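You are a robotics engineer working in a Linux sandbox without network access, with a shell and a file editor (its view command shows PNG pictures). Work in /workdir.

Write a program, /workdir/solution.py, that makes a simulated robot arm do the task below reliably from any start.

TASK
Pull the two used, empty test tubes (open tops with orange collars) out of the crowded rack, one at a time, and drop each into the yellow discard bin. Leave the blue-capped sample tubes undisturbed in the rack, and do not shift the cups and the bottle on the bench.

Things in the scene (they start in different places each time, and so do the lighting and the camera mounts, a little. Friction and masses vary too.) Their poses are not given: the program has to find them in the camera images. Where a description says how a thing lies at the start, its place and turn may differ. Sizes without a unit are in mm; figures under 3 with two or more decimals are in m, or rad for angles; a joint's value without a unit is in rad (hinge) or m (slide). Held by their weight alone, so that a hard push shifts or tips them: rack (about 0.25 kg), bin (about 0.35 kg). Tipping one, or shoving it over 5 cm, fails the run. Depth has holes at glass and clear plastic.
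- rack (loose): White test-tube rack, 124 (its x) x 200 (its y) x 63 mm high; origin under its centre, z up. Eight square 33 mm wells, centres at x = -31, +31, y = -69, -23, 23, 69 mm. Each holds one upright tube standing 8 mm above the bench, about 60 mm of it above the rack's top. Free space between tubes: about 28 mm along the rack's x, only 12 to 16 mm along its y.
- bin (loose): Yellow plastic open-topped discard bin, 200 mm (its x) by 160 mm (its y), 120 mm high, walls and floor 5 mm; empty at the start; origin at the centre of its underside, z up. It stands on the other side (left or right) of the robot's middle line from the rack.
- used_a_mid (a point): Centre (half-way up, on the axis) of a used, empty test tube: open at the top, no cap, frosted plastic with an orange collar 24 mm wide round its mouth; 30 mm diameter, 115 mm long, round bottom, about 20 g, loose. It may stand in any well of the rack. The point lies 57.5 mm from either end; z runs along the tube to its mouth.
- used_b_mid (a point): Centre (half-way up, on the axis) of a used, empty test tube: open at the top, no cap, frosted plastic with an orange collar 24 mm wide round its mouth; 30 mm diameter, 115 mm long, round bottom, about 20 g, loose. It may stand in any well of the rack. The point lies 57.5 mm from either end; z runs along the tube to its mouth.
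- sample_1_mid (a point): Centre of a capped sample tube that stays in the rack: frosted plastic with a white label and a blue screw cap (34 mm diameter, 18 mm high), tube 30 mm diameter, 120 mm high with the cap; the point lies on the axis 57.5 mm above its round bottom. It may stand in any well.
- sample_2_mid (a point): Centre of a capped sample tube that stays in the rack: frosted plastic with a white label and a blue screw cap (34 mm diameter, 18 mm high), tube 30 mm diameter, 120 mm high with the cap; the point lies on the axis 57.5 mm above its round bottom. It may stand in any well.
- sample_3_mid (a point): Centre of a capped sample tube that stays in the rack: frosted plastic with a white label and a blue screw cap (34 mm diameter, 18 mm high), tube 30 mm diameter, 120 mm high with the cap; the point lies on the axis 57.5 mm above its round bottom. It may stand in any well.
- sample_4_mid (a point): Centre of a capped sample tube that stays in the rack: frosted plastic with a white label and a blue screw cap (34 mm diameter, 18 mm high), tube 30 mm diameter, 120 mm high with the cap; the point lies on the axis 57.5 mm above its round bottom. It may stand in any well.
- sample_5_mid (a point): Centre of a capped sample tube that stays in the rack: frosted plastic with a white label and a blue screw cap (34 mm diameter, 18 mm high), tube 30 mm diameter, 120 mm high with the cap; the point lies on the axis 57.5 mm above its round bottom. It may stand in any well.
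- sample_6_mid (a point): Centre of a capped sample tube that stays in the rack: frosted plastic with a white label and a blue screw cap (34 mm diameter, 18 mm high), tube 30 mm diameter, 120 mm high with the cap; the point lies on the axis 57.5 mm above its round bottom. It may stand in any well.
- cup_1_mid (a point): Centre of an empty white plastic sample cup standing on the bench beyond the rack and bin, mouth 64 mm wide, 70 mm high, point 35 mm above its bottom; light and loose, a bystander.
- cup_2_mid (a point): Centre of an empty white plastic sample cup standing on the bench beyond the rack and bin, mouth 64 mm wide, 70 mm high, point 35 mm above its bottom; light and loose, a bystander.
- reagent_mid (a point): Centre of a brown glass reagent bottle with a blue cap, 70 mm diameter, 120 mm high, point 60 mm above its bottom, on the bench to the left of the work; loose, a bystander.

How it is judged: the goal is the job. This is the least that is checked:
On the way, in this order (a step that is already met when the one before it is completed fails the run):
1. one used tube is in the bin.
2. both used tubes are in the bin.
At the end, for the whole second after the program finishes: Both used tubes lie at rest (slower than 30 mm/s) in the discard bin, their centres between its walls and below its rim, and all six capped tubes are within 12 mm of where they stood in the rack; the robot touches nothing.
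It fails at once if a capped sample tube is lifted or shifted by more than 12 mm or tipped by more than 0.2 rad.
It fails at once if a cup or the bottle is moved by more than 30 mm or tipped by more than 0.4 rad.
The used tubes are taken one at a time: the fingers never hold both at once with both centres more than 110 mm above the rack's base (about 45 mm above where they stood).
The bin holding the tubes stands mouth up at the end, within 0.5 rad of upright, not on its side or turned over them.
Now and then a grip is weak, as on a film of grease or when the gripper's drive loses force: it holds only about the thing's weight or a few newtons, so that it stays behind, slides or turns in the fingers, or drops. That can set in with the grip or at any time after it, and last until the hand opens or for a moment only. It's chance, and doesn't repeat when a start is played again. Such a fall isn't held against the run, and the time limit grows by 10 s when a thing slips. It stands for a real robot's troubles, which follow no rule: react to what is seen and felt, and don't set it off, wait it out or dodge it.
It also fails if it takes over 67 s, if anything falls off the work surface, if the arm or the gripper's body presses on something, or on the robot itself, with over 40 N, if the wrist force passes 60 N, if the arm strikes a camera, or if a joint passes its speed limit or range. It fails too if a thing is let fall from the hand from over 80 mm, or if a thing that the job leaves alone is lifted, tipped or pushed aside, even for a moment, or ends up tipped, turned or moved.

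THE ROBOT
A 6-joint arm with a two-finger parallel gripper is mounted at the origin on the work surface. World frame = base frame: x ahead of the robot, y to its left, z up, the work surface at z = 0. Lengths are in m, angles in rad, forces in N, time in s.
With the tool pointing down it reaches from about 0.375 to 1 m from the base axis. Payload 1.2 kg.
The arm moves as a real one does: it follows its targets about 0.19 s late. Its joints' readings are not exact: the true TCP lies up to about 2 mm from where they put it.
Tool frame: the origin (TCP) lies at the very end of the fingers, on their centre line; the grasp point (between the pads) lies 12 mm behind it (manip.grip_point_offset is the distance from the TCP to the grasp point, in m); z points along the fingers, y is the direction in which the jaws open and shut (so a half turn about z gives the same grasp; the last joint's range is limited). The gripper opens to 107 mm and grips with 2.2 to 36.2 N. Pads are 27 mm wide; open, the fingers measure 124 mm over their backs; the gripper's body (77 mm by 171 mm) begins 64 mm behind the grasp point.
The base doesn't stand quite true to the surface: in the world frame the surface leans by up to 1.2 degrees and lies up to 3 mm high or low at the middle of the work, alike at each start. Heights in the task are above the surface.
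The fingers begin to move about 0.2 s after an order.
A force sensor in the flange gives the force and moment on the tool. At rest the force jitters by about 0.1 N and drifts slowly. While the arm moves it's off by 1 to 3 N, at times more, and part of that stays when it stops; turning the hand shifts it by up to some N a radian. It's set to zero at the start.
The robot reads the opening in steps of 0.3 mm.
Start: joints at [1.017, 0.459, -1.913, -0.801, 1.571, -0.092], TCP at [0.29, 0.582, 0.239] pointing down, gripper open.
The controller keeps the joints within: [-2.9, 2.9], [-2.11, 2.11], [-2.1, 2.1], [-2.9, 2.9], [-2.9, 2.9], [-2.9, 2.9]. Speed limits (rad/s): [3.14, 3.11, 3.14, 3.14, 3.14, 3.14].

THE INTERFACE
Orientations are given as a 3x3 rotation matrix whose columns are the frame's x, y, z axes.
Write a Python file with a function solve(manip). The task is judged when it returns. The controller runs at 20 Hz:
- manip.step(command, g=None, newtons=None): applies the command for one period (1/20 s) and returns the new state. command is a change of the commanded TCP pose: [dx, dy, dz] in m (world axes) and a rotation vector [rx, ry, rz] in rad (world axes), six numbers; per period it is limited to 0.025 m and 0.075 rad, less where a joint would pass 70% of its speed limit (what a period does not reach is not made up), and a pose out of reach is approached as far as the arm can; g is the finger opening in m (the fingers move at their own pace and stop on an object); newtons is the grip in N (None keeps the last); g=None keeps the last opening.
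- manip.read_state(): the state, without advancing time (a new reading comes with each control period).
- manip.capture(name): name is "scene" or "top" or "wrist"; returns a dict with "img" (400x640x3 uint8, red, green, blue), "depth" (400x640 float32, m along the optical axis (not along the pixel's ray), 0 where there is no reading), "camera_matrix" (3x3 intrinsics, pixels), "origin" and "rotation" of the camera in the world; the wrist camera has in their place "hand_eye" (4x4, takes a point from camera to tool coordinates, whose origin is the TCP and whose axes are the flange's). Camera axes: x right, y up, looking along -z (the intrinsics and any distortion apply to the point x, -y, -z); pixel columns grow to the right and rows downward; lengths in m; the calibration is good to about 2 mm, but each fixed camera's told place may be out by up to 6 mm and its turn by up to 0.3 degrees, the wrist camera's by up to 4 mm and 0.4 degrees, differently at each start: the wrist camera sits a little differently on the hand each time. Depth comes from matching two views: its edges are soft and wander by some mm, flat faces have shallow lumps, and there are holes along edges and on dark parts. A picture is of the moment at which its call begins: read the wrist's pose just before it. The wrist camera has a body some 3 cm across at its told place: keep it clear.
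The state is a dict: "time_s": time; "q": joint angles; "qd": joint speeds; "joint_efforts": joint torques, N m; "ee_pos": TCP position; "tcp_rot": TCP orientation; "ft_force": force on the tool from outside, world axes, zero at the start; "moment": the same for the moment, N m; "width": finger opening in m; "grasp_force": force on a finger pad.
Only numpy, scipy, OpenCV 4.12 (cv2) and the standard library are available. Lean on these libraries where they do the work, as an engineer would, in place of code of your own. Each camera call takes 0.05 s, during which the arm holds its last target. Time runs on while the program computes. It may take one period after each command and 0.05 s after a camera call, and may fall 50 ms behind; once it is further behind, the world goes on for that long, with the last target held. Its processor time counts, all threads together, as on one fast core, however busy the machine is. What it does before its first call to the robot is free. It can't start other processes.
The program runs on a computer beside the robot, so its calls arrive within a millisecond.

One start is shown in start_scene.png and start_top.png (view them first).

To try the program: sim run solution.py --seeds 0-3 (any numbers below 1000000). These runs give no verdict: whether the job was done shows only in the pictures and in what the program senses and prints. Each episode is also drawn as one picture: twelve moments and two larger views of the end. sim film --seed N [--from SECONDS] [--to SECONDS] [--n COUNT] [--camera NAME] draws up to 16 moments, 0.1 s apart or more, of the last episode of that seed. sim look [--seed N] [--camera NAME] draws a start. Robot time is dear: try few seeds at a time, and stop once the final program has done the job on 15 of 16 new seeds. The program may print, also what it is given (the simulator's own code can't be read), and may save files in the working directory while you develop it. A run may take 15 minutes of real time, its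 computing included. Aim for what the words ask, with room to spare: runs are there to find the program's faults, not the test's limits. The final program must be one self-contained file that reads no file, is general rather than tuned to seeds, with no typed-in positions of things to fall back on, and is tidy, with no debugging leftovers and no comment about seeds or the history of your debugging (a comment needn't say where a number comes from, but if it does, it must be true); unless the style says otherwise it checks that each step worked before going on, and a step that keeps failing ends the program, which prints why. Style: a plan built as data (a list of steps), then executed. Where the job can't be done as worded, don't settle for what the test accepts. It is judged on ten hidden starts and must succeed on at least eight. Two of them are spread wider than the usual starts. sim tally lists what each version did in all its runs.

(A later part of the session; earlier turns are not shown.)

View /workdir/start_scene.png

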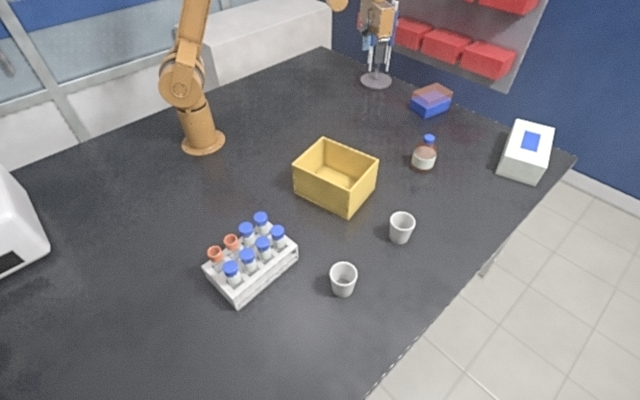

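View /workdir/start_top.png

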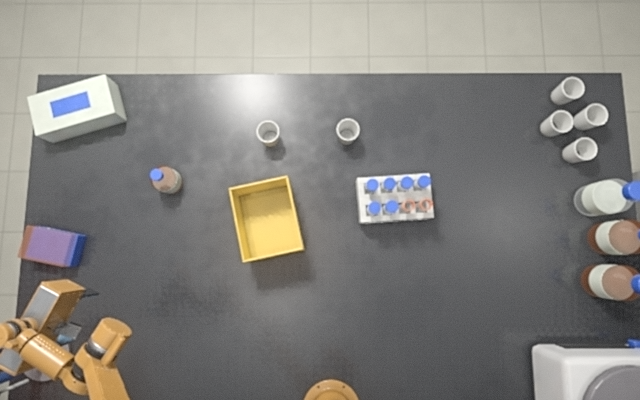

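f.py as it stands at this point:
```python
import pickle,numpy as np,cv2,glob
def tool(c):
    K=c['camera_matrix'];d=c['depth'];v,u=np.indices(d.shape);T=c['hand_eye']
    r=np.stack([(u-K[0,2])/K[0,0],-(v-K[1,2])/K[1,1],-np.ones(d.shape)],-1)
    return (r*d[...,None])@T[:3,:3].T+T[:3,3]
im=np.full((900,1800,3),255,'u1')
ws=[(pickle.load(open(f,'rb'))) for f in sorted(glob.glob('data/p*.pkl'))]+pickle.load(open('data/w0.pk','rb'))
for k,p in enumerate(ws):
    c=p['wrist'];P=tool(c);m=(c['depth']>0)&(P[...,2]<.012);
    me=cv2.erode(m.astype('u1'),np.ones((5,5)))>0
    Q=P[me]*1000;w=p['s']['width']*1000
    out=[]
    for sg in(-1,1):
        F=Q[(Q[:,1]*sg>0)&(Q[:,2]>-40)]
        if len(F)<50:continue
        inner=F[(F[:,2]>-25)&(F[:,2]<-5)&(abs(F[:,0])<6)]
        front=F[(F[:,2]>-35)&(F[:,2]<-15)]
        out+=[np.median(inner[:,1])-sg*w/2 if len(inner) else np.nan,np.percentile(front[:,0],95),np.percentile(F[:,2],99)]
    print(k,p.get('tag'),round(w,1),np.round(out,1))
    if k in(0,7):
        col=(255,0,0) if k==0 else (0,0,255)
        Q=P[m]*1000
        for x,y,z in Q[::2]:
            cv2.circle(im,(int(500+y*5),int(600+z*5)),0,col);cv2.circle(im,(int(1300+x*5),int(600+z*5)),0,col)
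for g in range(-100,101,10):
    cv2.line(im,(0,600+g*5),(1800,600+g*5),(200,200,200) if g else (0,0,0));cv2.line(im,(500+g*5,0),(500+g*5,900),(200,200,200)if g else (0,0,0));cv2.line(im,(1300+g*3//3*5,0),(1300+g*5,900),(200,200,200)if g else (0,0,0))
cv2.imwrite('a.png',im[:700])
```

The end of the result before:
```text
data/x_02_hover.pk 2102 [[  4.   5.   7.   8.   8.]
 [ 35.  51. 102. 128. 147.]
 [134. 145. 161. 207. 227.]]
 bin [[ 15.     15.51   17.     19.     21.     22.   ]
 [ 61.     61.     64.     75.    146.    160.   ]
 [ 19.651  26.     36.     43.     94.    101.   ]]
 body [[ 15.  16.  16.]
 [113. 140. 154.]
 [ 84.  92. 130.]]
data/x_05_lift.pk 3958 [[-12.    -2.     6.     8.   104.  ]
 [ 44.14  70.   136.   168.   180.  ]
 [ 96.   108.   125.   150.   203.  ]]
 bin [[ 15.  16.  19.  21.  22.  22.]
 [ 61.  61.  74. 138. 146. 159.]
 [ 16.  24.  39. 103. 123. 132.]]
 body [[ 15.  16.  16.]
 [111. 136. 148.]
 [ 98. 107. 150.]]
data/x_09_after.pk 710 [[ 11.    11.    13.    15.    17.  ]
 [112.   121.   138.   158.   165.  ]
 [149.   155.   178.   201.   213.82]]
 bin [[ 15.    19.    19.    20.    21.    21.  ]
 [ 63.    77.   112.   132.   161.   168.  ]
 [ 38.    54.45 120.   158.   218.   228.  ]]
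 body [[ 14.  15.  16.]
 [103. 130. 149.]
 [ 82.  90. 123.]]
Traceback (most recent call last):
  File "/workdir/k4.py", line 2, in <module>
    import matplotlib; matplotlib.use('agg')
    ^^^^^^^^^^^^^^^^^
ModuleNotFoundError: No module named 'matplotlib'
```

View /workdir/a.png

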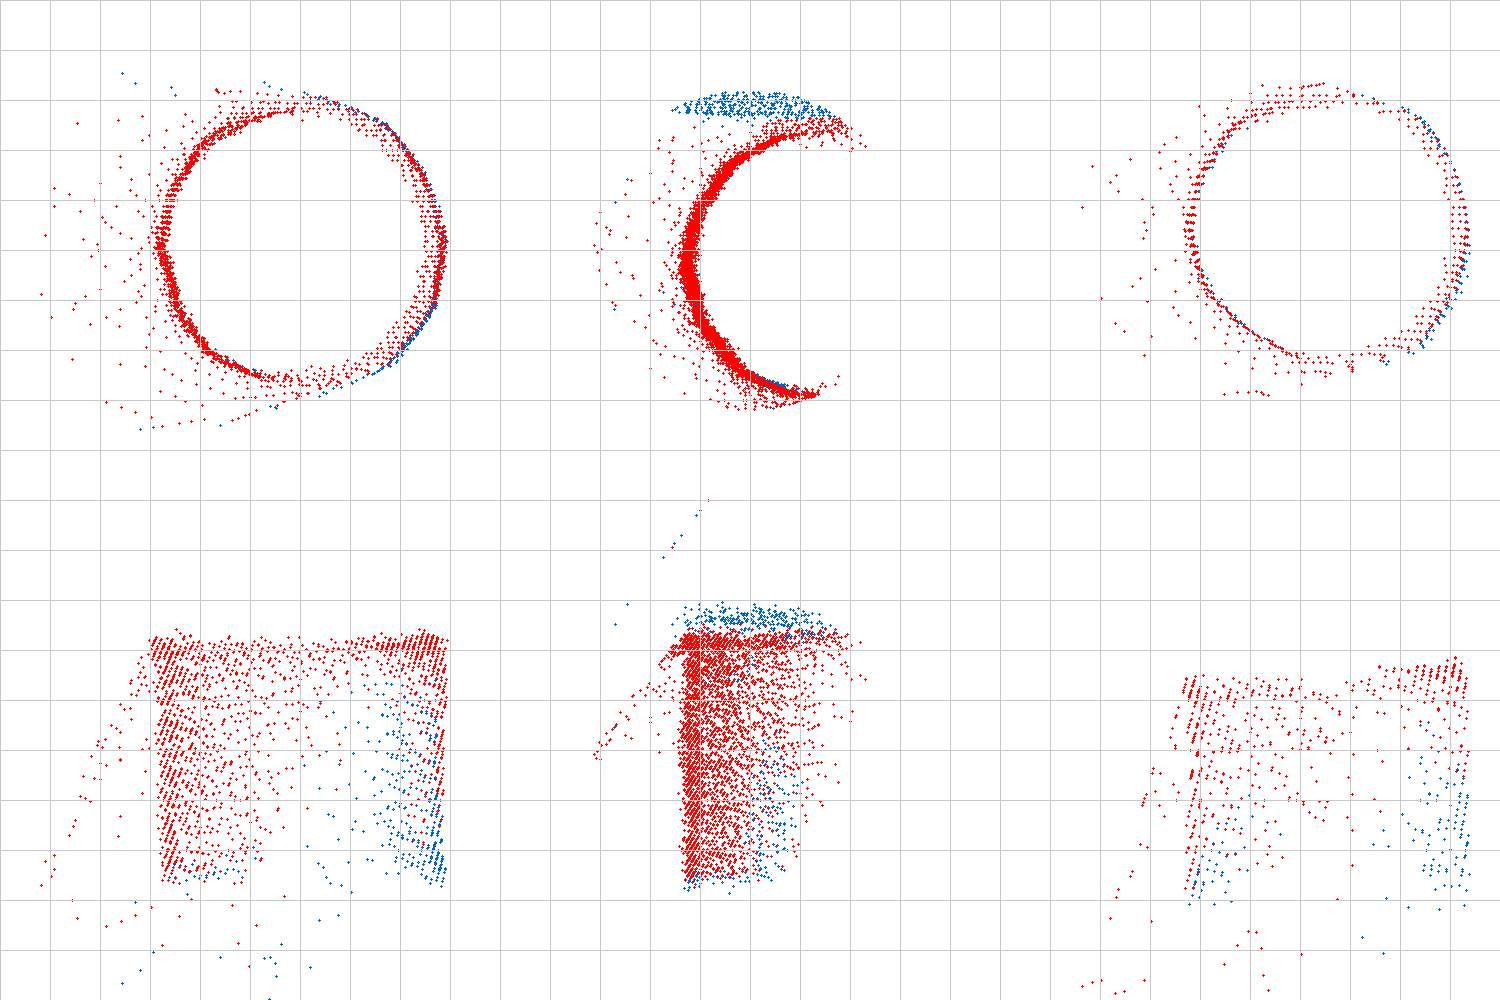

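```bash
cd /workdir; cat > solution.py <<'E'
"""Move the two used (orange-collared) test tubes from the rack into the discard bin.

Positions are in the bench frame: the base frame, levelled so that the bench is z = 0.
With the wrist as it starts, the elbow's range keeps a downward hand over 0.6 m from the
base. Nearer places are reached with the wrist turned over (joint 5 negative), so motions
are planned in joint space, on either branch, and sent as the matching TCP increments.
"""
from collections import Counter, namedtuple
from itertools import product

import cv2
import numpy as np
from scipy.optimize import least_squares
from scipy.spatial import cKDTree
from scipy.spatial.transform import Rotation

# The arm. Link lengths are fitted to the controller's own joint and TCP readings.
SHOULDER, SIDESTEP, UPPER_ARM, FOREARM, WRIST, TOOL = 0.2636, 0.06, 0.5184, 0.3792, 0.1538, 0.2178
JOINT_RANGE = np.array([2.9, 2.11, 2.1, 2.9, 2.9, 2.9]) - 0.02
PERIOD = 0.05
TURN_SPEED, JOINT_SPEED = 1.35, 1.8
TRAVEL_SPEED, CARRY_SPEED, NEAR_SPEED = 0.42, 0.3, 0.12
UP = np.array([0.0, 0.0, 1.0])
HAND_DOWN = np.diag([1.0, -1.0, -1.0])

# The hand.
PAD_HALF_WIDTH, FINGER_THICKNESS, FINGER_LENGTH = 0.0135, 0.009, 0.076
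WIDE_OPEN, PICK_OPENING, TIGHT_OPENING, DROP_OPENING = 0.107, 0.05, 0.04, 0.055
GRIP_FORCE, CONTACT_FORCE = 15.0, 8.0

# The things.
WELLS = np.array(list(product((-0.031, 0.031), (-0.069, -0.023, 0.023, 0.069))))
TUBE_LENGTH, TUBE_RADIUS, TUBE_WALL, COLLAR_LENGTH = 0.115, 0.015, 0.002, 0.024
RACKED_COLLAR_HEIGHT = 0.111
BIN_HALF, BIN_HEIGHT, BIN_WALL = np.array([0.1, 0.08]), 0.12, 0.005

# The job.
USED_TUBES = 2
GRIP_DEPTH = 0.038      # fingertips below the mouth of an upright tube
HOVER_HEIGHT = 0.185    # the empty hand clears even a tube lying on top of the caps
CARRY_HEIGHT = 0.25     # a tube that has slid to the fingertips still clears the caps
MAX_FALL = 0.07         # of a released tube's centre, until it lies on the bin's floor
TIME_LIMIT = 67.0
MAX_FAILURES = 4        # of any one step


class Failure(Exception):
    """A step did not have the effect it should."""


class Slip(Failure):
    """The tube is no longer in the hand."""


# ---------------------------------------------------------------- geometry

def unit(vectors):
    return vectors / np.maximum(np.linalg.norm(vectors, axis=-1, keepdims=True), 1e-9)


def wrap(angle):
    return (angle + np.pi) % (2 * np.pi) - np.pi


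def yawed(angle):
    return Rotation.from_euler("z", angle).as_matrix()


def across(axis):
    """Two unit vectors square to each other and to the axis (or to each of several axes)."""
    first = unit(np.cross(axis, np.eye(3)[np.argmin(np.abs(axis), axis=-1)]))
    return first, np.cross(axis, first)


def placed(points, pos, rot):
    """Tool-frame points (P, 3) at each of N poses: (N, P, 3)."""
    return points @ np.swapaxes(rot, -1, -2) + pos[:, None]


def box_surface(low, high, spacing):
    """Points on the surface of a box."""
    ticks = [np.linspace(a, b, int(np.ceil((b - a) / spacing)) + 1) for a, b in zip(low, high)]
    points = np.stack(np.meshgrid(*ticks), -1).reshape(-1, 3)
    return points[(np.isclose(points, low) | np.isclose(points, high)).any(1)]


def finger_points(opening, spacing):
    finger = box_surface((-PAD_HALF_WIDTH, opening / 2, -FINGER_LENGTH),
                         (PAD_HALF_WIDTH, opening / 2 + FINGER_THICKNESS, 0.0), spacing)
    return np.vstack([finger, finger * (1, -1, 1)])


def palm_points(camera, spacing):
    """The gripper's body and the wrist camera."""
    body = box_surface((-0.0385, -0.0855, -0.12), (0.0385, 0.0855, -FINGER_LENGTH), spacing)
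    return np.vstack([body, box_surface(camera - 0.02, camera + 0.02, spacing)])


def hand_attitudes(max_tilt_deg):
    """Hand orientations with level jaws: every heading, tilted about the jaws' axis."""
    angles = list(product(range(0, 360, 15), range(-max_tilt_deg, max_tilt_deg + 1, 5)))
    return Rotation.from_euler("ZY", angles, degrees=True).as_matrix() @ HAND_DOWN


class Tube(namedtuple("Tube", "mouth axis")):
    """A used tube: the centre of its mouth and the direction from there to its bottom."""

    def at(self, depth):
        return self.mouth + np.multiply.outer(depth, self.axis)

    @property
    def collar(self):
        return self.at(COLLAR_LENGTH / 2)

    @property
    def centre(self):
        return self.at(TUBE_LENGTH / 2)

    @property
    def upright(self):
        return self.axis[2] < -np.cos(0.15)

    def surface(self):
        first, second = across(self.axis)
        angles = np.linspace(0, 2 * np.pi, 8, endpoint=False)[:, None]
        ring = TUBE_RADIUS * (np.cos(angles) * first + np.sin(angles) * second)
        return (self.at(np.linspace(0, TUBE_LENGTH, 9))[:, None] + ring).reshape(-1, 3)

    def covers(self, points, margin, length=TUBE_LENGTH):
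        depth = (points - self.mouth) @ self.axis
        radius = np.linalg.norm(points - self.at(depth), axis=-1)
        return (radius < TUBE_RADIUS + margin) & (depth > -margin) & (depth < length + margin)

    def distance(self, other):
        """The larger of the distances between the two tubes' like ends."""
        ends = np.array([0, TUBE_LENGTH])
        return np.linalg.norm(self.at(ends) - other.at(ends), axis=1).max()

    def in_frame(self, pos, rot):
        return Tube((self.mouth - pos) @ rot, self.axis @ rot)


class Footprint(namedtuple("Footprint", "pos rot")):
    """Where the rack or the bin stands."""

    def local(self, points):
        return (points - self.pos) @ self.rot

    def outward(self, points):
        return points @ self.rot.T + self.pos


def in_bin(bin_, points):
    local = bin_.local(points)
    return (np.abs(local[..., :2]) < BIN_HALF).all(-1) & (local[..., 2] < BIN_HEIGHT)


def racked_collars(rack):
    return rack.outward(np.c_[WELLS, np.full(len(WELLS), RACKED_COLLAR_HEIGHT)])


def in_well(rack, collar):
    return np.linalg.norm(racked_collars(rack) - collar, axis=1).min() < 0.018


class Terrain:
    """A height map of the obstacles round a place."""
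    CELL, SIZE = 0.002, 300

    def __init__(self, points, centre, floor=0.0):
        self.corner = centre[:2] - self.CELL * self.SIZE / 2
        self.heights = np.full((self.SIZE, self.SIZE), floor, np.float32)
        np.maximum.at(self.heights, self._cells(points), points[:, 2].astype(np.float32))

    def _cells(self, points):
        cells = ((points[..., :2] - self.corner) / self.CELL).astype(int).clip(0, self.SIZE - 1)
        return cells[..., 0], cells[..., 1]

    def headroom(self, points, margin):
        """How far each set of points (N, P, 3) is above the obstacles, widened by the margin."""
        size = 2 * round(margin / self.CELL) + 1
        widened = cv2.dilate(self.heights, cv2.getStructuringElement(cv2.MORPH_ELLIPSE, (size, size)))
        return (points[..., 2] - widened[self._cells(points)]).min(-1)


# ---------------------------------------------------------------- the arm

def forward_kinematics(q):
    """TCP positions and orientations in the base frame for joint angles (N, 6)."""
    slope = q[:, 1] - q[:, 2]
    pitch = slope + q[:, 3] - np.pi / 2
    base = Rotation.from_euler("z", q[:, :1])
    hand = Rotation.from_euler("YXZ", np.c_[pitch, q[:, 4] - np.pi / 2, -q[:, 5]])
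    rot = (base * hand).as_matrix() @ HAND_DOWN
    ahead = UPPER_ARM * np.sin(q[:, 1]) + FOREARM * np.sin(slope) + WRIST * np.cos(pitch)
    height = SHOULDER + UPPER_ARM * np.cos(q[:, 1]) + FOREARM * np.cos(slope) - WRIST * np.sin(pitch)
    return base.apply(np.c_[ahead, np.full(len(q), SIDESTEP), height]) + TOOL * rot[:, :, 2], rot


def inverse_kinematics(pos, rot, branch):
    """Joint angles (N, 6), with joint 5 of the branch's sign; NaN where out of reach."""
    wrist = pos - TOOL * rot[:, :, 2]
    ahead = np.sqrt(np.maximum(wrist[:, 0] ** 2 + wrist[:, 1] ** 2 - SIDESTEP ** 2, 0))
    q1 = np.arctan2(wrist[:, 1], wrist[:, 0]) - np.arctan2(SIDESTEP, ahead)
    pitch, roll, spin = Rotation.from_matrix(yawed(-q1[:, None]) @ rot @ HAND_DOWN).as_euler("YXZ").T
    half_turn = np.where(branch < 0, np.pi, 0.0)
    pitch, spin = pitch + half_turn, spin + half_turn
    x, z = ahead - WRIST * np.cos(pitch), wrist[:, 2] - SHOULDER + WRIST * np.sin(pitch)
    bend = (x ** 2 + z ** 2 - UPPER_ARM ** 2 - FOREARM ** 2) / (2 * UPPER_ARM * FOREARM)
    q3 = -np.arccos(bend.clip(-1, 1))
    q2 = np.arctan2(x, z) + np.arctan2(FOREARM * np.sin(q3), UPPER_ARM + FOREARM * np.cos(q3))
    q = np.c_[q1, q2, q3, wrap(pitch + np.pi / 2 - q2 + q3), branch * (roll + np.pi / 2), wrap(-spin)]
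    q[(bend > 0.95) | (np.abs(q) > JOINT_RANGE).any(1)] = np.nan
    return q


class Arm:
    """Motion and touch, in the bench frame."""

    def __init__(self, manip):
        self.manip = manip
        self.state = manip.read_state()
        self.q = np.array(self.state["q"])      # as commanded
        self.bench_pos, self.bench_rot = np.zeros(3), np.eye(3)
        self.outline = np.zeros((1, 3))         # the hand's corners, in the tool frame

    @property
    def branch(self):
        return np.sign(self.q[4])

    @property
    def holding(self):
        return abs(self.state["width"] - 2 * TUBE_RADIUS) < 0.006

    def _to_bench(self, pos, rot):
        return (pos - self.bench_pos) @ self.bench_rot, self.bench_rot.T @ rot

    def poses(self, q):
        return self._to_bench(*forward_kinematics(q))

    def target(self):
        pos, rot = self.poses(self.q[None])
        return pos[0], rot[0]

    def measured(self):
        self.state = self.manip.read_state()
        return self._to_bench(self.state["ee_pos"], self.state["tcp_rot"])

    def joints(self, pos, rot, branch):
        rot = np.broadcast_to(rot, (len(pos), 3, 3))
        return inverse_kinematics(pos @ self.bench_rot.T + self.bench_pos, self.bench_rot @ rot, branch)

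    def cheapest(self, waypoints, rot, cost):
        """Of N candidate motions, each through waypoints at one orientation, the one in reach
        with the least cost plus travel time: its index and the joints at its first waypoint."""
        best, choice = np.inf, None
        for branch in (1, -1) if len(rot) else ():
            q = np.array([self.joints(pos, rot, branch) for pos in waypoints])
            total = cost + np.linalg.norm(q[0] - self.q, axis=1) / TURN_SPEED
            total[np.isnan(q).any((0, 2))] = np.inf
            if total.min() < best:
                best, choice = total.min(), (total.argmin(), q[0, total.argmin()])
        if choice is None:
            raise Failure("no clear pose within the arm's reach")
        return choice

    def wait(self, seconds):
        for _ in range(round(seconds / PERIOD)):
            self.state = self.manip.step(np.zeros(6))

    def fingers(self, opening, wait=True):
        self.state = self.manip.step(np.zeros(6), opening, GRIP_FORCE)
        if wait:
            self.wait(0.3)
            for _ in range(20):
                width = self.state["width"]
                self.wait(PERIOD)
                if abs(self.state["width"] - width) < 0.0004:
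                    break

    def _send(self, path):
        """Send joint targets, one per period; yields after each."""
        pos, rot = forward_kinematics(np.vstack([self.q, path]))
        turns = Rotation.from_matrix(rot[1:] @ np.swapaxes(rot[:-1], 1, 2)).as_rotvec()
        for q, command in zip(path, np.c_[np.diff(pos, axis=0), turns]):
            self.q = q
            self.state = self.manip.step(command)
            yield

    def _run(self, path, speed):
        """Run along a joint path with eased ends, then come to rest; yields after each period."""
        pos, rot = forward_kinematics(path)
        turns = Rotation.from_matrix(rot[1:] @ np.swapaxes(rot[:-1], 1, 2)).magnitude()
        spans = np.max([np.linalg.norm(np.diff(pos, axis=0), axis=1) / speed, turns / TURN_SPEED,
                        np.abs(np.diff(path, axis=0)).max(1) / JOINT_SPEED], axis=0)
        times = np.r_[0, np.cumsum(spans + 1e-9)]
        count = int(times[-1] / PERIOD) + 1
        pace = np.convolve(np.ones(count), np.hanning(min(count, 8) + 2)[1:-1])
        ticks = times[-1] * np.cumsum(pace) / pace.sum()
        yield from self._send(np.stack([np.interp(ticks, times, joint) for joint in path.T], 1))
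        for waited in range(16):
            self.wait(PERIOD)
            yield
            if waited > 2 and np.abs(self.state["qd"]).max() < 0.012 and self._lag() < 0.003:
                break

    def _lag(self):
        return np.abs(self.state["q"] - self.q).max()

    def _follow(self, path, speed, loaded, guarded):
        """Follow a joint path; stop if the tube is lost (when loaded) or on contact (when guarded)."""
        force = self.state["ft_force"]
        for _ in range(2):
            for _ in self._run(path, speed):
                if loaded and not self.holding:
                    self.wait(0.3)
                    raise Slip("the tube slipped out of the fingers")
                if guarded and np.linalg.norm(self.state["ft_force"] - force) > CONTACT_FORCE:
                    list(self._send(np.linspace(self.q, self.state["q"], 3)[1:]))
                    self.wait(0.3)
                    raise Failure("the hand met something")
            if self._lag() < 0.006:
                return
            self.q = np.array(self.state["q"])
            path = np.linspace(self.q, path[-1], 10)
        raise Failure("the arm did not reach its target")

    def glide(self, *waypoints, speed=NEAR_SPEED, loaded=False, guarded=True):
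        """Straight lines through the waypoints, keeping the hand's orientation."""
        pos, rot = self.target()
        line = np.vstack([np.linspace(a, b, 12)[1:] for a, b in zip((pos, *waypoints), waypoints)])
        path = np.vstack([self.q, self.joints(line, rot, self.branch)])
        if np.isnan(path).any():
            raise Failure("the straight path leaves the arm's reach")
        self._follow(path, speed, loaded, guarded)

    def swing(self, q, load=None):
        """Move in joint space, arching the path so that it runs no lower than its ends."""
        points = self.outline if load is None else np.vstack([self.outline, load.surface()])
        share = np.linspace(0, 1, 60)
        for arch in np.arange(0, 0.6, 0.02):
            path = self.q + share[:, None] * (q - self.q)
            path[:, 1] -= arch * np.sin(np.pi * share)
            lowest = placed(points, *self.poses(path))[..., 2].min(1)
            if lowest.min() > min(lowest[0], lowest[-1]) - 0.004:
                loaded = load is not None
                return self._follow(path, CARRY_SPEED if loaded else TRAVEL_SPEED, loaded, guarded=False)
        raise Failure("no path that stays above the things on the bench")

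    def rise(self, height, speed, loaded=False):
        """Go straight up to the height, or as near to it as the joints allow."""
        pos, rot = self.target()
        column = pos + np.outer(np.linspace(0, max(height - pos[2], 0), 30), UP)
        in_reach = np.cumprod(~np.isnan(self.joints(column, rot, self.branch)).any(1)).sum()
        if in_reach > 1 and height > pos[2] + 0.002:
            self.glide(column[in_reach - 1], speed=speed, loaded=loaded, guarded=loaded)


# ---------------------------------------------------------------- vision

class View:
    """One picture, with a point in space for each pixel."""

    def __init__(self, shot, origin, rotation):
        self.origin, self.rotation, self.intrinsics = origin, rotation, shot["camera_matrix"]
        self.depth = shot["depth"]
        self.hue, self.saturation, self.value = cv2.split(cv2.cvtColor(shot["img"], cv2.COLOR_RGB2HSV))
        (fx, _, cx), (_, fy, cy) = self.intrinsics[:2].tolist()
        rows, columns = np.indices(self.depth.shape, np.float32, sparse=True)
        self.local = cv2.merge([self.depth * (columns - cx) / fx, self.depth * (cy - rows) / fy, -self.depth])
        self.points = self.points_in(origin, rotation)
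        self.pixel_area = (self.depth / fx) ** 2
        self.valid = self.depth > 0
        # Along edges the depth smears between near and far; those pixels are not solid.
        kernel = np.ones((3, 3), np.uint8)
        step = cv2.dilate(self.depth, kernel) - cv2.erode(np.where(self.valid, self.depth, np.float32(9)), kernel)
        self.solid = self.valid & (step < 0.035 * self.depth)

    def points_in(self, origin, rotation):
        return cv2.transform(self.local, np.c_[rotation, origin])

    def pixels(self, points):
        """Row and column indices at which points appear."""
        x, y, z = np.moveaxis((points - self.origin) @ self.rotation, -1, 0)
        (fx, _, cx), (_, fy, cy) = self.intrinsics[:2]
        return (np.rint(cy + fy * y / z).astype(int).clip(0, self.depth.shape[0] - 1),
                np.rint(cx - fx * x / z).astype(int).clip(0, self.depth.shape[1] - 1))

    def coloured(self, low_hue, high_hue, saturation):
        hue = (self.hue.astype(np.int16) - low_hue) % 180
        return (hue <= high_hue - low_hue) & (self.saturation > saturation) & (self.value > 35)

    def between(self, low, high):
        """Pixels over the bench, within a range of heights."""
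        x, y, z = cv2.split(self.points)
        return self.valid & (z > low) & (z < high) & (x > 0.15) & (x < 1.0) & (np.abs(y) < 0.65)

    def blobs(self, mask, min_area):
        """The points of each connected patch of at least the given area, largest first."""
        _, labels = cv2.connectedComponents(mask.astype(np.uint8))
        labels, points = labels[mask], self.points[mask]
        areas = np.bincount(labels, self.pixel_area[mask], minlength=1)
        return [points[labels == label] for label in np.argsort(-areas) if areas[label] > min_area]

    def orange_spots(self):
        """Rough places of everything collar-coloured."""
        mask = self.coloured(-6, 12, 70) & self.between(-0.01, 0.18)
        return [np.median(blob, axis=0) for blob in self.blobs(mask, 120e-6)]


def bench_plane(view):
    """Position and orientation of the bench frame as a fixed camera sees it."""
    points = view.points[view.between(-0.035, 0.035)][::15].astype(float)
    for _ in range(5):
        terms = np.c_[points[:, :2], np.ones(len(points))]
        plane = np.linalg.lstsq(terms, points[:, 2], rcond=None)[0]
        error = points[:, 2] - terms @ plane
        points = points[np.abs(error) < 2.5 * error.std()]
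    return plane[2] * UP, Rotation.from_rotvec([plane[1], -plane[0], 0]).as_matrix()


def corrected_hand_eye(shot, opening):
    """Shift the wrist camera's told place so that it sees the open fingers where they are."""
    hand_eye = np.array(shot["hand_eye"])
    view = View(shot, hand_eye[:3, 3], hand_eye[:3, :3])
    near = view.valid & (view.points[..., 2] < 0.012)
    x, y, z = view.points[cv2.erode(near.astype(np.uint8), np.ones((5, 5))) > 0].T
    errors = []
    for side in (-1, 1):
        finger = (side * y > 0) & (z > -0.04)
        pad = finger & (z > -0.03) & (z < -0.008) & (np.abs(x) < 0.006)
        if pad.sum() < 50:
            raise Failure("the wrist camera does not see the fingers")
        eroded_tip = -0.005
        errors.append((np.percentile(x[finger & (z < -0.015)], 95) - PAD_HALF_WIDTH,
                       np.median(y[pad]) - side * opening / 2,
                       np.percentile(z[finger], 99) - eroded_tip))
    hand_eye[:3, 3] -= np.clip(np.mean(errors, axis=0), -0.005, 0.005)
    return hand_eye


def find_bin(view):
    walls = view.blobs(view.coloured(17, 38, 70) & view.between(-0.02, 0.14), 0.01)
    if not walls:
        raise Failure("no yellow bin in view")
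    rim = walls[0][walls[0][:, 2] > 0.07][:, :2]
    centre, size, degrees = cv2.minAreaRect(rim)
    if np.abs(np.sort(size)[::-1] - 2 * BIN_HALF).max() > 0.03:
        raise Failure("the yellow thing in view is not the size of the bin")
    return Footprint(np.r_[centre, 0], yawed(np.radians(degrees + 90 * (size[0] < size[1]))))


def find_rack(top, scene):
    """Fit the grid of wells to the blue caps. Returns the rack and the collars in the other wells."""
    blobs = top.blobs(top.coloured(98, 130, 50) & top.between(0.11, 0.15), 350e-6)
    caps = np.array([blob.mean(0)[:2] for blob in blobs]).reshape(-1, 2)
    capped_count = len(WELLS) - USED_TUBES
    if len(caps) < capped_count:
        raise Failure(f"only {len(caps)} blue caps in view")
    turns = yawed(np.radians(np.arange(0, 180, 2.0))[:, None])[:, :2, :2]
    grids = WELLS @ np.swapaxes(turns, 1, 2)
    grids = (grids[:, None, None] - grids[:, :, None, None] + caps[:, None]).reshape(-1, len(WELLS), 2)
    gaps, nearest = cKDTree(caps).query(grids)
    misfit = np.sort(gaps, axis=1)[:, :capped_count].max(1)
    orange = [(view, cv2.blur(view.coloured(-6, 14, 45).astype(np.float32), (11, 11))) for view in (top, scene)]
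    fits = []
    for index in np.flatnonzero(misfit < 0.01):
        order = np.argsort(gaps[index])
        wells, seen = WELLS[order[:capped_count]], caps[nearest[index, order[:capped_count]]]
        moment = (seen - seen.mean(0)).T @ (wells - wells.mean(0))
        rot = yawed(np.arctan2(moment[1, 0] - moment[0, 1], np.trace(moment)))
        rack = Footprint(np.r_[seen.mean(0) - rot[:2, :2] @ wells.mean(0), 0], rot)
        collars = racked_collars(rack)[order[capped_count:]]
        fits.append((sum(share[view.pixels(collars)] for view, share in orange).min(), rack, collars))
    score, rack, collars = max(fits, key=lambda fit: fit[0], default=(0, None, None))
    if score < 0.1:
        raise Failure("no rack with six caps and two orange collars in view")
    return rack, collars


def fit_collar(points, eye):
    """Fit a tube, still of unknown sense, to points of its collar; also the share that fit."""
    points = points[::max(len(points) // 250, 1)].astype(float)
    middle = points.mean(0)
    sight = unit(eye - middle)

    def misfit(centres, axes):
        offsets = points - centres[:, None]
        along = offsets @ axes[..., None]
        radial = offsets - along * axes[:, None]
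        normals = unit(radial)
        # The side facing the camera shows its outer surface, the far side its inner one.
        radius = TUBE_RADIUS - TUBE_WALL / 2 * (1 - np.tanh(4 * normals @ sight))
        beyond = np.maximum(np.abs(along[..., 0]) - COLLAR_LENGTH / 2 - 0.001, 0)
        return np.linalg.norm(radial, axis=-1) - radius, beyond, normals

    count = np.arange(80)
    rise, turn = (count + 0.5) / len(count), count * np.pi * (3 - 5 ** 0.5)
    axes = np.c_[np.sqrt(1 - rise ** 2) * np.cos(turn), np.sqrt(1 - rise ** 2) * np.sin(turn), rise]
    centres = np.tile(middle - 0.005 * sight, (len(axes), 1))
    for _ in range(6):
        error, beyond, normals = misfit(centres, axes)
        centres += 1.5 * (error.clip(-0.004, 0.004)[..., None] * normals).mean(1)
    best = np.minimum(np.hypot(error, beyond), 0.003).mean(1).argmin()
    sideways = np.array(across(axes[best]))

    def unpack(x):
        return centres[best][None] + x[:3], unit(axes[best] + 50 * x[3:] @ sideways)[None]

    fit = least_squares(lambda x: np.concatenate([*np.vstack(misfit(*unpack(x))[:2]), 0.01 * x]), np.zeros(5),
                        loss="cauchy", f_scale=0.0007, x_scale=0.001, max_nfev=15)
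    centre, axis = unpack(fit.x)
    error, beyond, _ = misfit(centre, axis)
    fitting = np.hypot(error, beyond)[0] < 0.0015
    if not fitting.any():
        return None, 0.0
    start, end = np.percentile((points[fitting] - centre) @ axis[0], (2, 98))
    return Tube(centre[0] + (start + end - COLLAR_LENGTH) / 2 * axis[0], axis[0]), fitting.mean()


class WristView(View):
    """A picture from the wrist camera, which is near enough to give a tube's whole pose."""

    def __init__(self, shot, hand_eye, pos, rot):
        super().__init__(shot, pos + rot @ hand_eye[:3, 3], rot @ hand_eye[:3, :3])
        self.pos, self.rot = pos, rot
        self.tool_points = self.points_in(hand_eye[:3, 3], hand_eye[:3, :3])

    def orange(self):
        # The collar is translucent: over the bin it looks only a little redder than the bin.
        yellow = self.hue[self.coloured(18, 38, 90)]
        limit = max(int(np.median(yellow)) - 4, 13) if len(yellow) > 3000 else 13
        return self.coloured(-8, limit, 60) & self.solid & (self.tool_points[..., 2] > -0.06)

    def tubes(self, region=True):
        """The tubes whose collars show in a region of the picture."""
        mask = self.orange() & region
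        points, areas = self.points[mask], self.pixel_area[mask]
        found = []
        for _ in range(USED_TUBES + 2):
            if areas.sum() < 120e-6:
                break
            sample = points[::max(len(points) // 300, 1)]
            crowding = cKDTree(sample).query_ball_point(sample, 0.02, return_length=True)
            near = np.linalg.norm(points - sample[crowding.argmax()], axis=1) < 0.03
            for _ in range(3):
                near = np.linalg.norm(points - points[near].mean(0), axis=1) < 0.025
            if areas[near].sum() < 120e-6:
                break
            tube, share = fit_collar(points[near], self.origin)
            if share > 0.55 and share * areas[near].sum() > 110e-6:
                found.append(self._pointing_at_body(tube))
                near = tube.covers(points, 0.005, COLLAR_LENGTH)
            points, areas = points[~near], areas[~near]
        return found

    def _pointing_at_body(self, tube):
        """Of a collar's two senses, the one in which the frosted body (a hole in the depth) lies."""
        def evidence(option):
            holes = 1 - self.valid[self.pixels(option.at(np.linspace(0.035, 0.1, 14)))].mean()
            under_bench = option.at(TUBE_LENGTH)[2] < -0.025
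            return holes - 1.2 * option.axis[2] ** 3 - 5 * under_bench
        return max(tube, Tube(tube.at(COLLAR_LENGTH), -tube.axis), key=evidence)

    def tube_near(self, collar, reach):
        tubes = self.tubes(np.linalg.norm(self.points - collar.astype(np.float32), axis=-1) < reach + 0.025)
        tubes = [tube for tube in tubes if np.linalg.norm(tube.collar - collar) < reach]
        return min(tubes, key=lambda tube: np.linalg.norm(tube.collar - collar), default=None)

    def surroundings(self):
        """Points of everything but the hand."""
        return self.points[self.solid & (self.tool_points[..., 2] > 0.012)][::2]


# ---------------------------------------------------------------- the steps

class Job:
    """The steps of the job and what they hand on to each other."""

    def __init__(self, manip):
        self.manip, self.arm = manip, Arm(manip)
        self.cameras = {}       # fixed camera's name -> its place in the bench frame
        self.hand_eye = None
        self.rack = self.bin = None
        self.scenery = None     # points of the things on the bench, at the start
        self.decoys = []        # orange things that are not tubes
        self.spots = []         # rough places of the collars still to be fetched
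        self.tube = None        # the tube being fetched, where it stands or lies
        self.held = None        # the same tube in the tool frame
        self.approach = None    # joints above the grasp, waypoints down to it, finger opening
        self.drop = None        # TCP position for letting go
        self.binned = []        # tubes seen in the bin
        self.released = 0

    # -- looking

    def fixed_view(self, name):
        return View(self.manip.capture(name), *self.cameras[name])

    def wrist_view(self):
        pos, rot = self.arm.measured()
        return WristView(self.manip.capture("wrist"), self.hand_eye, pos, rot)

    def palm(self, spacing):
        return palm_points(self.hand_eye[:3, 3], spacing)

    def look_at(self, point):
        """Bring the wrist camera over a point, which then shows just above the open fingers."""
        rot = hand_attitudes(35)
        sight = rot @ self.hand_eye[:3, :3] @ unit(np.array([0, 0.1, -1]))
        camera = rot @ self.hand_eye[:3, 3]
        distance = (HOVER_HEIGHT + 0.03 + camera[:, 2] - point[2]) / -sight[:, 2]
        pos = point - distance[:, None] * sight - camera
        _, q = self.arm.cheapest([pos], rot, 12 * (1 - sight[:, 2] ** 2))
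        self.arm.fingers(WIDE_OPEN, wait=False)
        self.arm.swing(q)

    def collars_outside_bin(self):
        """Rough places of the collars outside the bin, fallen tubes first."""
        for stepped_aside in (False, True):
            if stepped_aside:
                self.arm.swing(self.arm.q - np.eye(6)[0] * np.copysign(0.7, self.arm.q[0]))
            seen = [tube.collar for tube in self.wrist_view().tubes()]
            for name in self.cameras:
                seen += self.fixed_view(name).orange_spots()
            spots = []
            for spot in seen:
                if not in_bin(self.bin, spot) and all(np.linalg.norm(spot - other) > 0.028
                                                      for other in spots + self.decoys):
                    spots.append(spot)
            if len(spots) + len(self.binned) >= USED_TUBES:
                break
        return sorted(spots, key=lambda spot: in_well(self.rack, spot))

    def tube_in_hand(self, view):
        """The held tube in the tool frame; as it last was if the hand hides its collar."""
        seen = view.tube_near(view.pos + view.rot @ self.held.collar, 0.06)
        if seen is None:
            return self.held
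        seen = seen.in_frame(view.pos, view.rot)
        if seen.axis @ self.held.axis < 0:
            seen = Tube(seen.at(COLLAR_LENGTH), -seen.axis)
        return seen if abs(seen.collar[1]) < 0.01 else self.held

    def tubes_in_bin(self, view):
        return view.tubes(in_bin(self.bin, view.points))

    # -- choosing poses

    def choose_approach(self, pos, rot, opening, cost):
        """Pick one of several grasps, to be entered along the fingers and left straight up."""
        entry = pos - 0.04 * rot[:, :, 2]
        above = np.c_[entry[:, :2], np.maximum(entry[:, 2], HOVER_HEIGHT)]
        cleared = np.c_[pos[:, :2], np.full(len(pos), CARRY_HEIGHT - 0.03)]
        index, q = self.arm.cheapest([above, entry, pos, cleared], rot, cost)
        self.approach = q, (entry[index], pos[index]), opening[index]

    def plan_racked_grasp(self, mouth, leeway=0.0):
        """From above, with the jaws across the rack, where the gap between tubes is widest."""
        rot = self.rack.rot @ yawed(np.array([[np.pi / 2], [-np.pi / 2]])) @ HAND_DOWN
        pos = np.tile(mouth - GRIP_DEPTH * UP, (2, 1))
        self.choose_approach(pos, rot, [PICK_OPENING] * 2, np.zeros(2))

    def plan_fallen_grasp(self, view):
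        """Search grasps round and along the tube for one that is clear of its surroundings."""
        tube = self.tube
        first = unit(np.cross(UP, tube.axis)) if not tube.upright else across(tube.axis)[0]
        rolls = np.radians(np.arange(0, 360, 11.25))[:, None]
        jaws = np.cos(rolls) * first + np.sin(rolls) * np.cross(tube.axis, first)
        jaws = jaws[np.abs(jaws[:, 2]) < 0.6]
        down = unit(jaws * jaws[:, 2:] - UP)
        frames = np.stack([np.cross(jaws, down), jaws, down], -1)
        pitches = Rotation.from_euler("y", [[0], [-18], [18], [-36], [36]], degrees=True).as_matrix()
        depths = np.array([0.012, 0.026, 0.042, 0.058, 0.078, 0.098])
        rot = np.repeat((frames[:, None] @ pitches).reshape(-1, 3, 3), len(depths), axis=0)
        depth = np.resize(depths, len(rot))
        # The fingertips reach past the tube's axis as far as the bench lets them.
        tips = np.abs(rot[:, 2, :2]) @ (PAD_HALF_WIDTH, TIGHT_OPENING / 2 + FINGER_THICKNESS)
        past = np.minimum((tube.at(depth)[:, 2] - tips - 0.003) / -rot[:, 2, 2], self.manip.grip_point_offset)
        pos = tube.at(depth) + past[:, None] * rot[:, :, 2]
        ends = (tube.at(np.array([0, TUBE_LENGTH])) - pos[:, None]) @ rot
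        usable = (past > 0) & (ends[..., 2].min(1) > -0.05)
        pos, rot, depth, ends, past = (a[usable] for a in (pos, rot, depth, ends, past))

        nearby = view.surroundings()
        nearby = np.vstack([nearby[(nearby[:, 2] > 0.006) & ~tube.covers(nearby, 0.006)], self.bin_rim()])
        fine, coarse = Terrain(nearby, tube.centre), Terrain(np.vstack([nearby, self.scenery]), tube.centre)
        entry = pos - 0.04 * rot[:, :, 2]
        palm = np.hstack([placed(self.palm(0.012), at, rot) for at in (pos, entry)])
        palm_clear = [coarse.headroom(palm, margin) > margin / 2 for margin in (0.008, 0.016)]
        base_cost = (6 * (1 - rot[:, 2, 2] ** 2) + 15 * np.abs(depth - 0.042) + 100 * np.maximum(0.008 - past, 0)
                     + 1.0 * (ends[:, 0, 0] < -0.03) + np.where(palm_clear[0], 2.0 * ~palm_clear[1], np.inf))
        costs = []
        for opening in (PICK_OPENING, TIGHT_OPENING):
            fingers = np.hstack([placed(finger_points(opening, 0.007), at, rot) for at in (pos, entry)])
            clear = [fine.headroom(fingers, margin) > 0.002 for margin in (0.002, 0.004, 0.008)]
            costs.append(base_cost + np.select(clear[::-1], (0, 2, 6), np.inf) + (opening < PICK_OPENING))
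        self.choose_approach(pos, rot, np.choose(np.argmin(costs, 0), (PICK_OPENING, TIGHT_OPENING)),
                             np.min(costs, 0))

    def bin_rim(self):
        rim = box_surface((*-BIN_HALF + BIN_WALL / 2, 0), (*BIN_HALF - BIN_WALL / 2, 0.002), 0.002)
        rim = rim[(np.abs(rim[:, :2]) > BIN_HALF - BIN_WALL / 2 - 1e-6).any(1)]
        return self.bin.outward(rim * (1, 1, 0) + BIN_HEIGHT * UP)

    def plan_drop(self):
        """Choose where to let go: low in the bin, clear of its walls and of any tube in it, and
        leaning so that the tube lies down. Returns the joints for the pose above that place."""
        places = self.bin.outward(np.array(list(product(np.linspace(-0.05, 0.05, 5),
                                                        np.linspace(-0.04, 0.04, 5), [0]))))
        rot = np.repeat(hand_attitudes(40), len(places), axis=0)
        lean = np.arccos(np.abs(rot[:, 2] @ self.held.axis).clip(0, 1))
        centre = np.resize(places, (len(rot), 3))
        pos = centre - rot @ self.held.centre
        above = np.c_[pos[:, :2], np.full(len(pos), CARRY_HEIGHT)]
        keep = lean > 0.3
        pos, rot, lean, centre, above = (a[keep] for a in (pos, rot, lean, centre, above))

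        outside = self.scenery[(np.abs(self.bin.local(self.scenery)[:, :2]) > BIN_HALF).any(1)]
        terrain = Terrain(np.vstack([outside, self.bin_rim()] + [tube.surface() for tube in self.binned]),
                          self.bin.pos, BIN_WALL)
        points = np.vstack([self.palm(0.025), finger_points(DROP_OPENING, 0.02), self.held.surface()[::2]])
        height = 0.012 - terrain.headroom(placed(points.astype(np.float32), pos, rot), 0.016)
        pos[:, 2] += height
        fall = height - BIN_WALL - TUBE_RADIUS
        # Where its mouth comes down should be within the walls too.
        mouth = centre - unit((rot @ self.held.axis) * (1, 1, 0)) * (TUBE_LENGTH / 2 + 0.03 * np.cos(lean))[:, None]
        overhang = (np.abs(self.bin.local(mouth)[:, :2]) - BIN_HALF + 0.02).max(1).clip(0)
        cost = 60 * fall + 30 * overhang + 8 * np.maximum(0.42 - lean, 0)
        keep = fall < MAX_FALL
        pos, rot, above, cost = (a[keep] for a in (pos, rot, above, cost))
        index, q = self.arm.cheapest([above, (above + pos) / 2, pos], rot, cost)
        self.drop = pos[index]
        return q

    # -- steps

    def survey(self, _):
        """Find the bench, the rack, the used tubes and the bin, and true up the wrist camera."""
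        views, planes = {}, []
        for name in ("top", "scene"):
            shot = self.manip.capture(name)
            pos, rot = bench_plane(View(shot, shot["origin"], shot["rotation"]))
            self.cameras[name] = (shot["origin"] - pos) @ rot, rot.T @ shot["rotation"]
            views[name] = View(shot, *self.cameras[name])
            planes.append((pos, rot))
        self.arm.bench_pos = np.mean([pos for pos, _ in planes], axis=0)
        self.arm.bench_rot = Rotation.from_matrix([rot for _, rot in planes]).mean().as_matrix()
        self.hand_eye = corrected_hand_eye(self.manip.capture("wrist"), self.arm.state["width"])
        self.arm.outline = np.vstack([self.palm(1), finger_points(WIDE_OPEN, 1)])

        top = views["top"]
        self.bin = find_bin(top)
        self.rack, collars = find_rack(top, views["scene"])
        self.spots = sorted(collars, key=lambda collar: -np.hypot(*collar[:2]))
        self.scenery = top.points[top.solid & top.between(0.02, 0.3)]
        self.decoys = [spot for view in views.values() for spot in view.orange_spots()
                       if np.linalg.norm(collars - spot, axis=1).min() > 0.05]

    def find(self, number):
        """Take the next tube from the survey or, after a mishap, search for it."""
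        if len(self.binned) >= number:
            return "confirm"
        if not self.spots:
            self.arm.rise(HOVER_HEIGHT + 0.03, CARRY_SPEED)
            self.spots = self.collars_outside_bin()[:1]
        return None if self.spots else "confirm"

    def measure(self, _):
        """Look at the tube from close by, once it is still, and choose the grasp."""
        spot, self.spots = self.spots[0], self.spots[1:]
        if in_well(self.rack, spot):
            self.plan_racked_grasp(spot + COLLAR_LENGTH / 2 * UP)
            self.arm.fingers(PICK_OPENING, wait=False)
            self.arm.swing(self.approach[0])
        else:
            self.look_at(spot)
        view = self.wrist_view()
        bench = view.points[view.solid & view.between(-0.015, 0.015)][:, 2]
        if len(bench) > 5000:
            self.arm.bench_pos = self.arm.bench_pos + np.median(bench) * UP
        before = view.tube_near(spot, 0.1)
        for _ in range(12):
            if before is None:
                raise Failure("the tube is not where it was seen")
            view = self.wrist_view()
            self.tube = view.tube_near(before.collar, 0.06)
            if self.tube and self.tube.upright and in_well(self.rack, self.tube.collar):
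                return self.plan_racked_grasp(np.r_[self.tube.at(GRIP_DEPTH)[:2], self.tube.mouth[2]])
            if self.tube and np.linalg.norm((self.tube.collar - before.collar)[:2]) < 0.0015:
                return self.plan_fallen_grasp(view)
            before = self.tube
            self.arm.wait(0.2)
        raise Failure("the tube keeps rolling")

    def reach(self, _):
        """Put the open fingers round the tube and centre them on it."""
        q, waypoints, opening = self.approach
        self.arm.fingers(opening, wait=abs(self.arm.state["width"] - opening) > 0.003)
        self.arm.swing(q)
        self.arm.glide(*waypoints)
        view = self.wrist_view()
        self.held = self.tube.in_frame(view.pos, view.rot)
        self.held = self.tube_in_hand(view)
        offset = self.held.collar[1]
        if abs(offset) > 0.0007 and self.tube.upright:
            self.arm.glide(self.arm.target()[0] + offset * view.rot[:, 1])

    def grip(self, _):
        self.arm.fingers(0.0)
        width, force = self.arm.state["width"], self.arm.state["grasp_force"]
        if not self.arm.holding or force < GRIP_FORCE / 2:
            self.arm.fingers(self.approach[2])
            raise Failure(f"poor grip: {force:.1f} N at {1000 * width:.0f} mm")
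        self.held = self.tube_in_hand(self.wrist_view())

    def pull(self, _):
        """Lift the tube clear. If it slides on the way, put it back to grip it afresh."""
        start, rot = self.arm.target()
        self.arm.rise(CARRY_HEIGHT, 0.15, loaded=True)
        before, self.held = self.held, self.tube_in_hand(self.wrist_view())
        slide = (self.held.collar - before.collar) @ before.axis
        weak = slide > 0.004 or self.arm.state["grasp_force"] < GRIP_FORCE / 2
        if weak and self.tube.upright and Tube(before.at(slide), before.axis).distance(self.held) < 0.005:
            self.arm.glide(start + (slide + 0.003) * UP, loaded=True)
            self.arm.fingers(self.approach[2])
            raise Slip("the grip was weak, so the tube was put back")

    def carry(self, _):
        """Take the tube over the bin; choose again if it has moved or the place is taken."""
        for _ in range(3):
            self.arm.swing(self.plan_drop(), self.held)
            view = self.wrist_view()
            before, self.held = self.held, self.tube_in_hand(view)
            binned = self.tubes_in_bin(view)
            moved = any(all(tube.distance(known) > 0.02 for known in self.binned) for tube in binned)
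            self.binned = binned or self.binned
            if before.distance(self.held) < 0.008 and not moved:
                break

    def lower(self, _):
        try:
            self.arm.glide(self.drop + 0.04 * UP, speed=0.2, loaded=True)
            self.arm.glide(self.drop, speed=0.08, loaded=True)
        except Slip:
            raise
        except Failure:
            pos, rot = self.arm.measured()
            if (pos + rot @ self.held.centre)[2] > BIN_WALL + TUBE_RADIUS + MAX_FALL:
                self.arm.rise(CARRY_HEIGHT, 0.15, loaded=True)
                self.held = self.tube_in_hand(self.wrist_view())
                raise

    def release(self, _):
        self.arm.fingers(DROP_OPENING)
        if self.arm.state["width"] < DROP_OPENING - 0.005:
            raise Failure("the fingers did not open")
        self.released += 1
        self.arm.rise(HOVER_HEIGHT + 0.03, 0.2)

    def confirm(self, number):
        """Count the tubes in the bin. One may hide another: then none must be left outside."""
        self.look_at(self.bin.pos)
        self.binned = self.tubes_in_bin(self.wrist_view())
        if len(self.binned) < number and (self.released < number or self.collars_outside_bin()):
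            raise Failure(f"{len(self.binned)} of {number} tubes seen in the bin")

    def settle(self, _):
        """Watch the bin until the tubes' outlines have stopped moving."""
        self.look_at(self.bin.pos)
        before = None
        while True:
            view = self.wrist_view()
            outline = cv2.medianBlur((view.orange() | ~view.valid).astype(np.uint8), 5)
            if before is not None and not cv2.erode(outline ^ before, np.ones((4, 4))).any():
                return
            if self.arm.state["time_s"] > TIME_LIMIT - 2:
                raise Failure("the tubes are still moving")
            before = outline
            self.arm.wait(0.5)


# ---------------------------------------------------------------- the plan

# A step's action may name another step of the same tube to go on with. After a failure the
# plan goes back to the step named in `retry`; after a slip, always to "find".
Step = namedtuple("Step", "tube name action retry")

TUBE_STEPS = [
    ("find", Job.find, "find"),
    ("measure", Job.measure, "find"),
    ("reach", Job.reach, "find"),
    ("grip", Job.grip, "find"),
    ("pull", Job.pull, "pull"),
    ("carry", Job.carry, "carry"),
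    ("lower", Job.lower, "carry"),
    ("release", Job.release, "release"),
    ("confirm", Job.confirm, "find"),
]


def build_plan():
    plan = [Step(0, "survey", Job.survey, "survey")]
    plan += [Step(tube, *step) for tube in range(1, USED_TUBES + 1) for step in TUBE_STEPS]
    return plan + [Step(USED_TUBES, "settle", Job.settle, "settle")]


def execute(plan, job):
    index_of = {(step.tube, step.name): index for index, step in enumerate(plan)}
    failures = Counter()
    index = 0
    while index < len(plan):
        step = plan[index]
        try:
            goto = step.action(job, step.tube)
        except Failure as failure:
            failures[index] += 1
            print(f"{job.arm.state['time_s']:.1f} s, tube {step.tube}, {step.name}: {failure}")
            if failures[index] >= MAX_FAILURES:
                print(f"Stopped: the step '{step.name}' keeps failing ({failure}).")
                return
            goto = "find" if isinstance(failure, Slip) else step.retry
            job.spots = []
        index = index_of[step.tube, goto] if goto else index + 1
    print(f"Done after {job.arm.state['time_s']:.1f} s: both used tubes are in the bin.")


def solve(manip):
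    cv2.setNumThreads(1)
    execute(build_plan(), Job(manip))
E
cat > off.py <<'E'
import pickle,glob,time,numpy as np,solution as S
np.set_printoptions(precision=4,suppress=True)
class M:
    grip_point_offset=.0115
    def __init__(s,d):s.d=d
    def read_state(s):return s.d['s']
    def capture(s,n):return s.d[n]
for f in sorted(glob.glob('data/p*.pkl')):
    d=pickle.load(open(f,'rb'));j=S.Job(M(d));t=time.time();j.survey(0)
    print(round(time.time()-t,3),j.bin.pos,j.rack.pos,np.array(j.spots).ravel(),np.array(j.decoys),j.hand_eye[:3,3])
fs=sorted(glob.glob('data/x_*'));m=M(pickle.load(open(fs[0],'rb')));j=S.Job(m);j.survey(0)
for f in fs[1:]:
    m.d=pickle.load(open(f,'rb'));t=time.time();v=j.wrist_view();t1=time.time();T=v.tubes()
    print(f,round(t1-t,3),round(time.time()-t1,3),[(x.mouth,x.axis) for x in T],[j.fixed_view(n).orange_spots() for n in j.cameras])
    if 'lift' in f:
        j.held=T[0].in_frame(v.pos,v.rot);print(j.held);j.arm.q=m.d['s']['q'];t=time.time();q=j.plan_drop();print(time.time()-t,q,j.drop,j.arm.poses(q[None]))
E
python3 off.py
```

```text
Traceback (most recent call last):
  File "/workdir/off.py", line 9, in <module>
    d=pickle.load(open(f,'rb'));j=S.Job(M(d));t=time.time();j.survey(0)
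                                                            ~~~~~~~~^^^
  File "/workdir/solution.py", line 753, in survey
    self.bin = find_bin(top)
               ~~~~~~~~^^^^^
  File "/workdir/solution.py", line 447, in find_bin
    centre, size, degrees = cv2.minAreaRect(rim)
                            ~~~~~~~~~~~~~~~^^^^^
cv2.error: OpenCV(4.12.0) /io/opencv/modules/imgproc/src/convhull.cpp:143: error: (-215:Assertion failed) total >= 0 && (depth == CV_32F || depth == CV_32S) in function 'convexHull'
```

```bash
cd /workdir; wc -l solution.py; python3 -c "
import pickle,glob,numpy as np,solution as S
d=pickle.load(open(glob.glob('data/p*')[0],'rb'));c=d['top'];print(c['depth'].dtype);v=S.View(c,c['origin'],c['rotation']);print(v.points.dtype,v.local.dtype)
pos,rot=S.bench_plane(v);print(pos,rot)
print([b.shape for b in v.blobs(v.coloured(17, 38, 70) & v.between(-0.02, 0.14), 0.01)])
"
```

```text
930 solution.py
float32
float32 float32
[0.         0.         0.00450024] [[ 9.99934696e-01  5.04007738e-05  1.14280559e-02]
 [ 5.04007738e-05  9.99961101e-01 -8.82007372e-03]
 [-1.14280559e-02  8.82007372e-03  9.99895797e-01]]
[(5300, 3)]
```

```bash
cd /workdir; python3 -c "
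import pickle,glob,numpy as np,solution as S,cv2
for f in sorted(glob.glob('data/p*')):
  d=pickle.load(open(f,'rb'));c=d['top'];v=S.View(c,c['origin'],c['rotation'])
  B=v.blobs(v.coloured(17, 38, 70) & v.between(-0.02, 0.14), 0.001)
  print([(b.shape,b.dtype,(b[:,2]>.07).sum()) for b in B])
  rim=B[0][B[0][:,2]>.07][:,:2]
  try:print(cv2.minAreaRect(rim))
  except Exception as e:print('err',cv2.minAreaRect(rim.copy()))
"; sed -n 440,450p solution.py
```

```text
[((4980, 3), dtype('float32'), np.int64(1129))]
err ((0.6584927439689636, -0.13820746541023254), (0.16846561431884766, 0.2172284871339798), 74.4649429321289)
[((5533, 3), dtype('float32'), np.int64(1320))]
err ((0.6761468648910522, -0.1763010025024414), (0.21393714845180511, 0.17686520516872406), 7.543982028961182)
[((5033, 3), dtype('float32'), np.int64(763))]
err ((0.4341869354248047, 0.034351713955402374), (0.16757218539714813, 0.2092307209968567), 78.29813385009766)
[((5300, 3), dtype('float32'), np.int64(1009))]
err ((0.41718244552612305, 0.24928759038448334), (0.17305496335029602, 0.208095520734787), 87.195556640625)
[((4919, 3), dtype('float32'), np.int64(929))]
err ((0.6360865831375122, 0.09348057210445404), (0.166086807847023, 0.21186789870262146), 74.0809097290039)
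[((5345, 3), dtype('float32'), np.int64(1109))]
err ((0.47604283690452576, -0.24124254286289215), (0.17787930369377136, 0.20828765630722046), 78.30349731445312)


def find_bin(view):
    walls = view.blobs(view.coloured(17, 38, 70) & view.between(-0.02, 0.14), 0.01)
    if not walls:
        raise Failure("no yellow bin in view")
    rim = walls[0][walls[0][:, 2] > 0.07][:, :2]
    centre, size, degrees = cv2.minAreaRect(rim)
    if np.abs(np.sort(size)[::-1] - 2 * BIN_HALF).max() > 0.03:
        raise Failure("the yellow thing in view is not the size of the bin")
    return Footprint(np.r_[centre, 0], yawed(np.radians(degrees + 90 * (size[0] < size[1]))))
```

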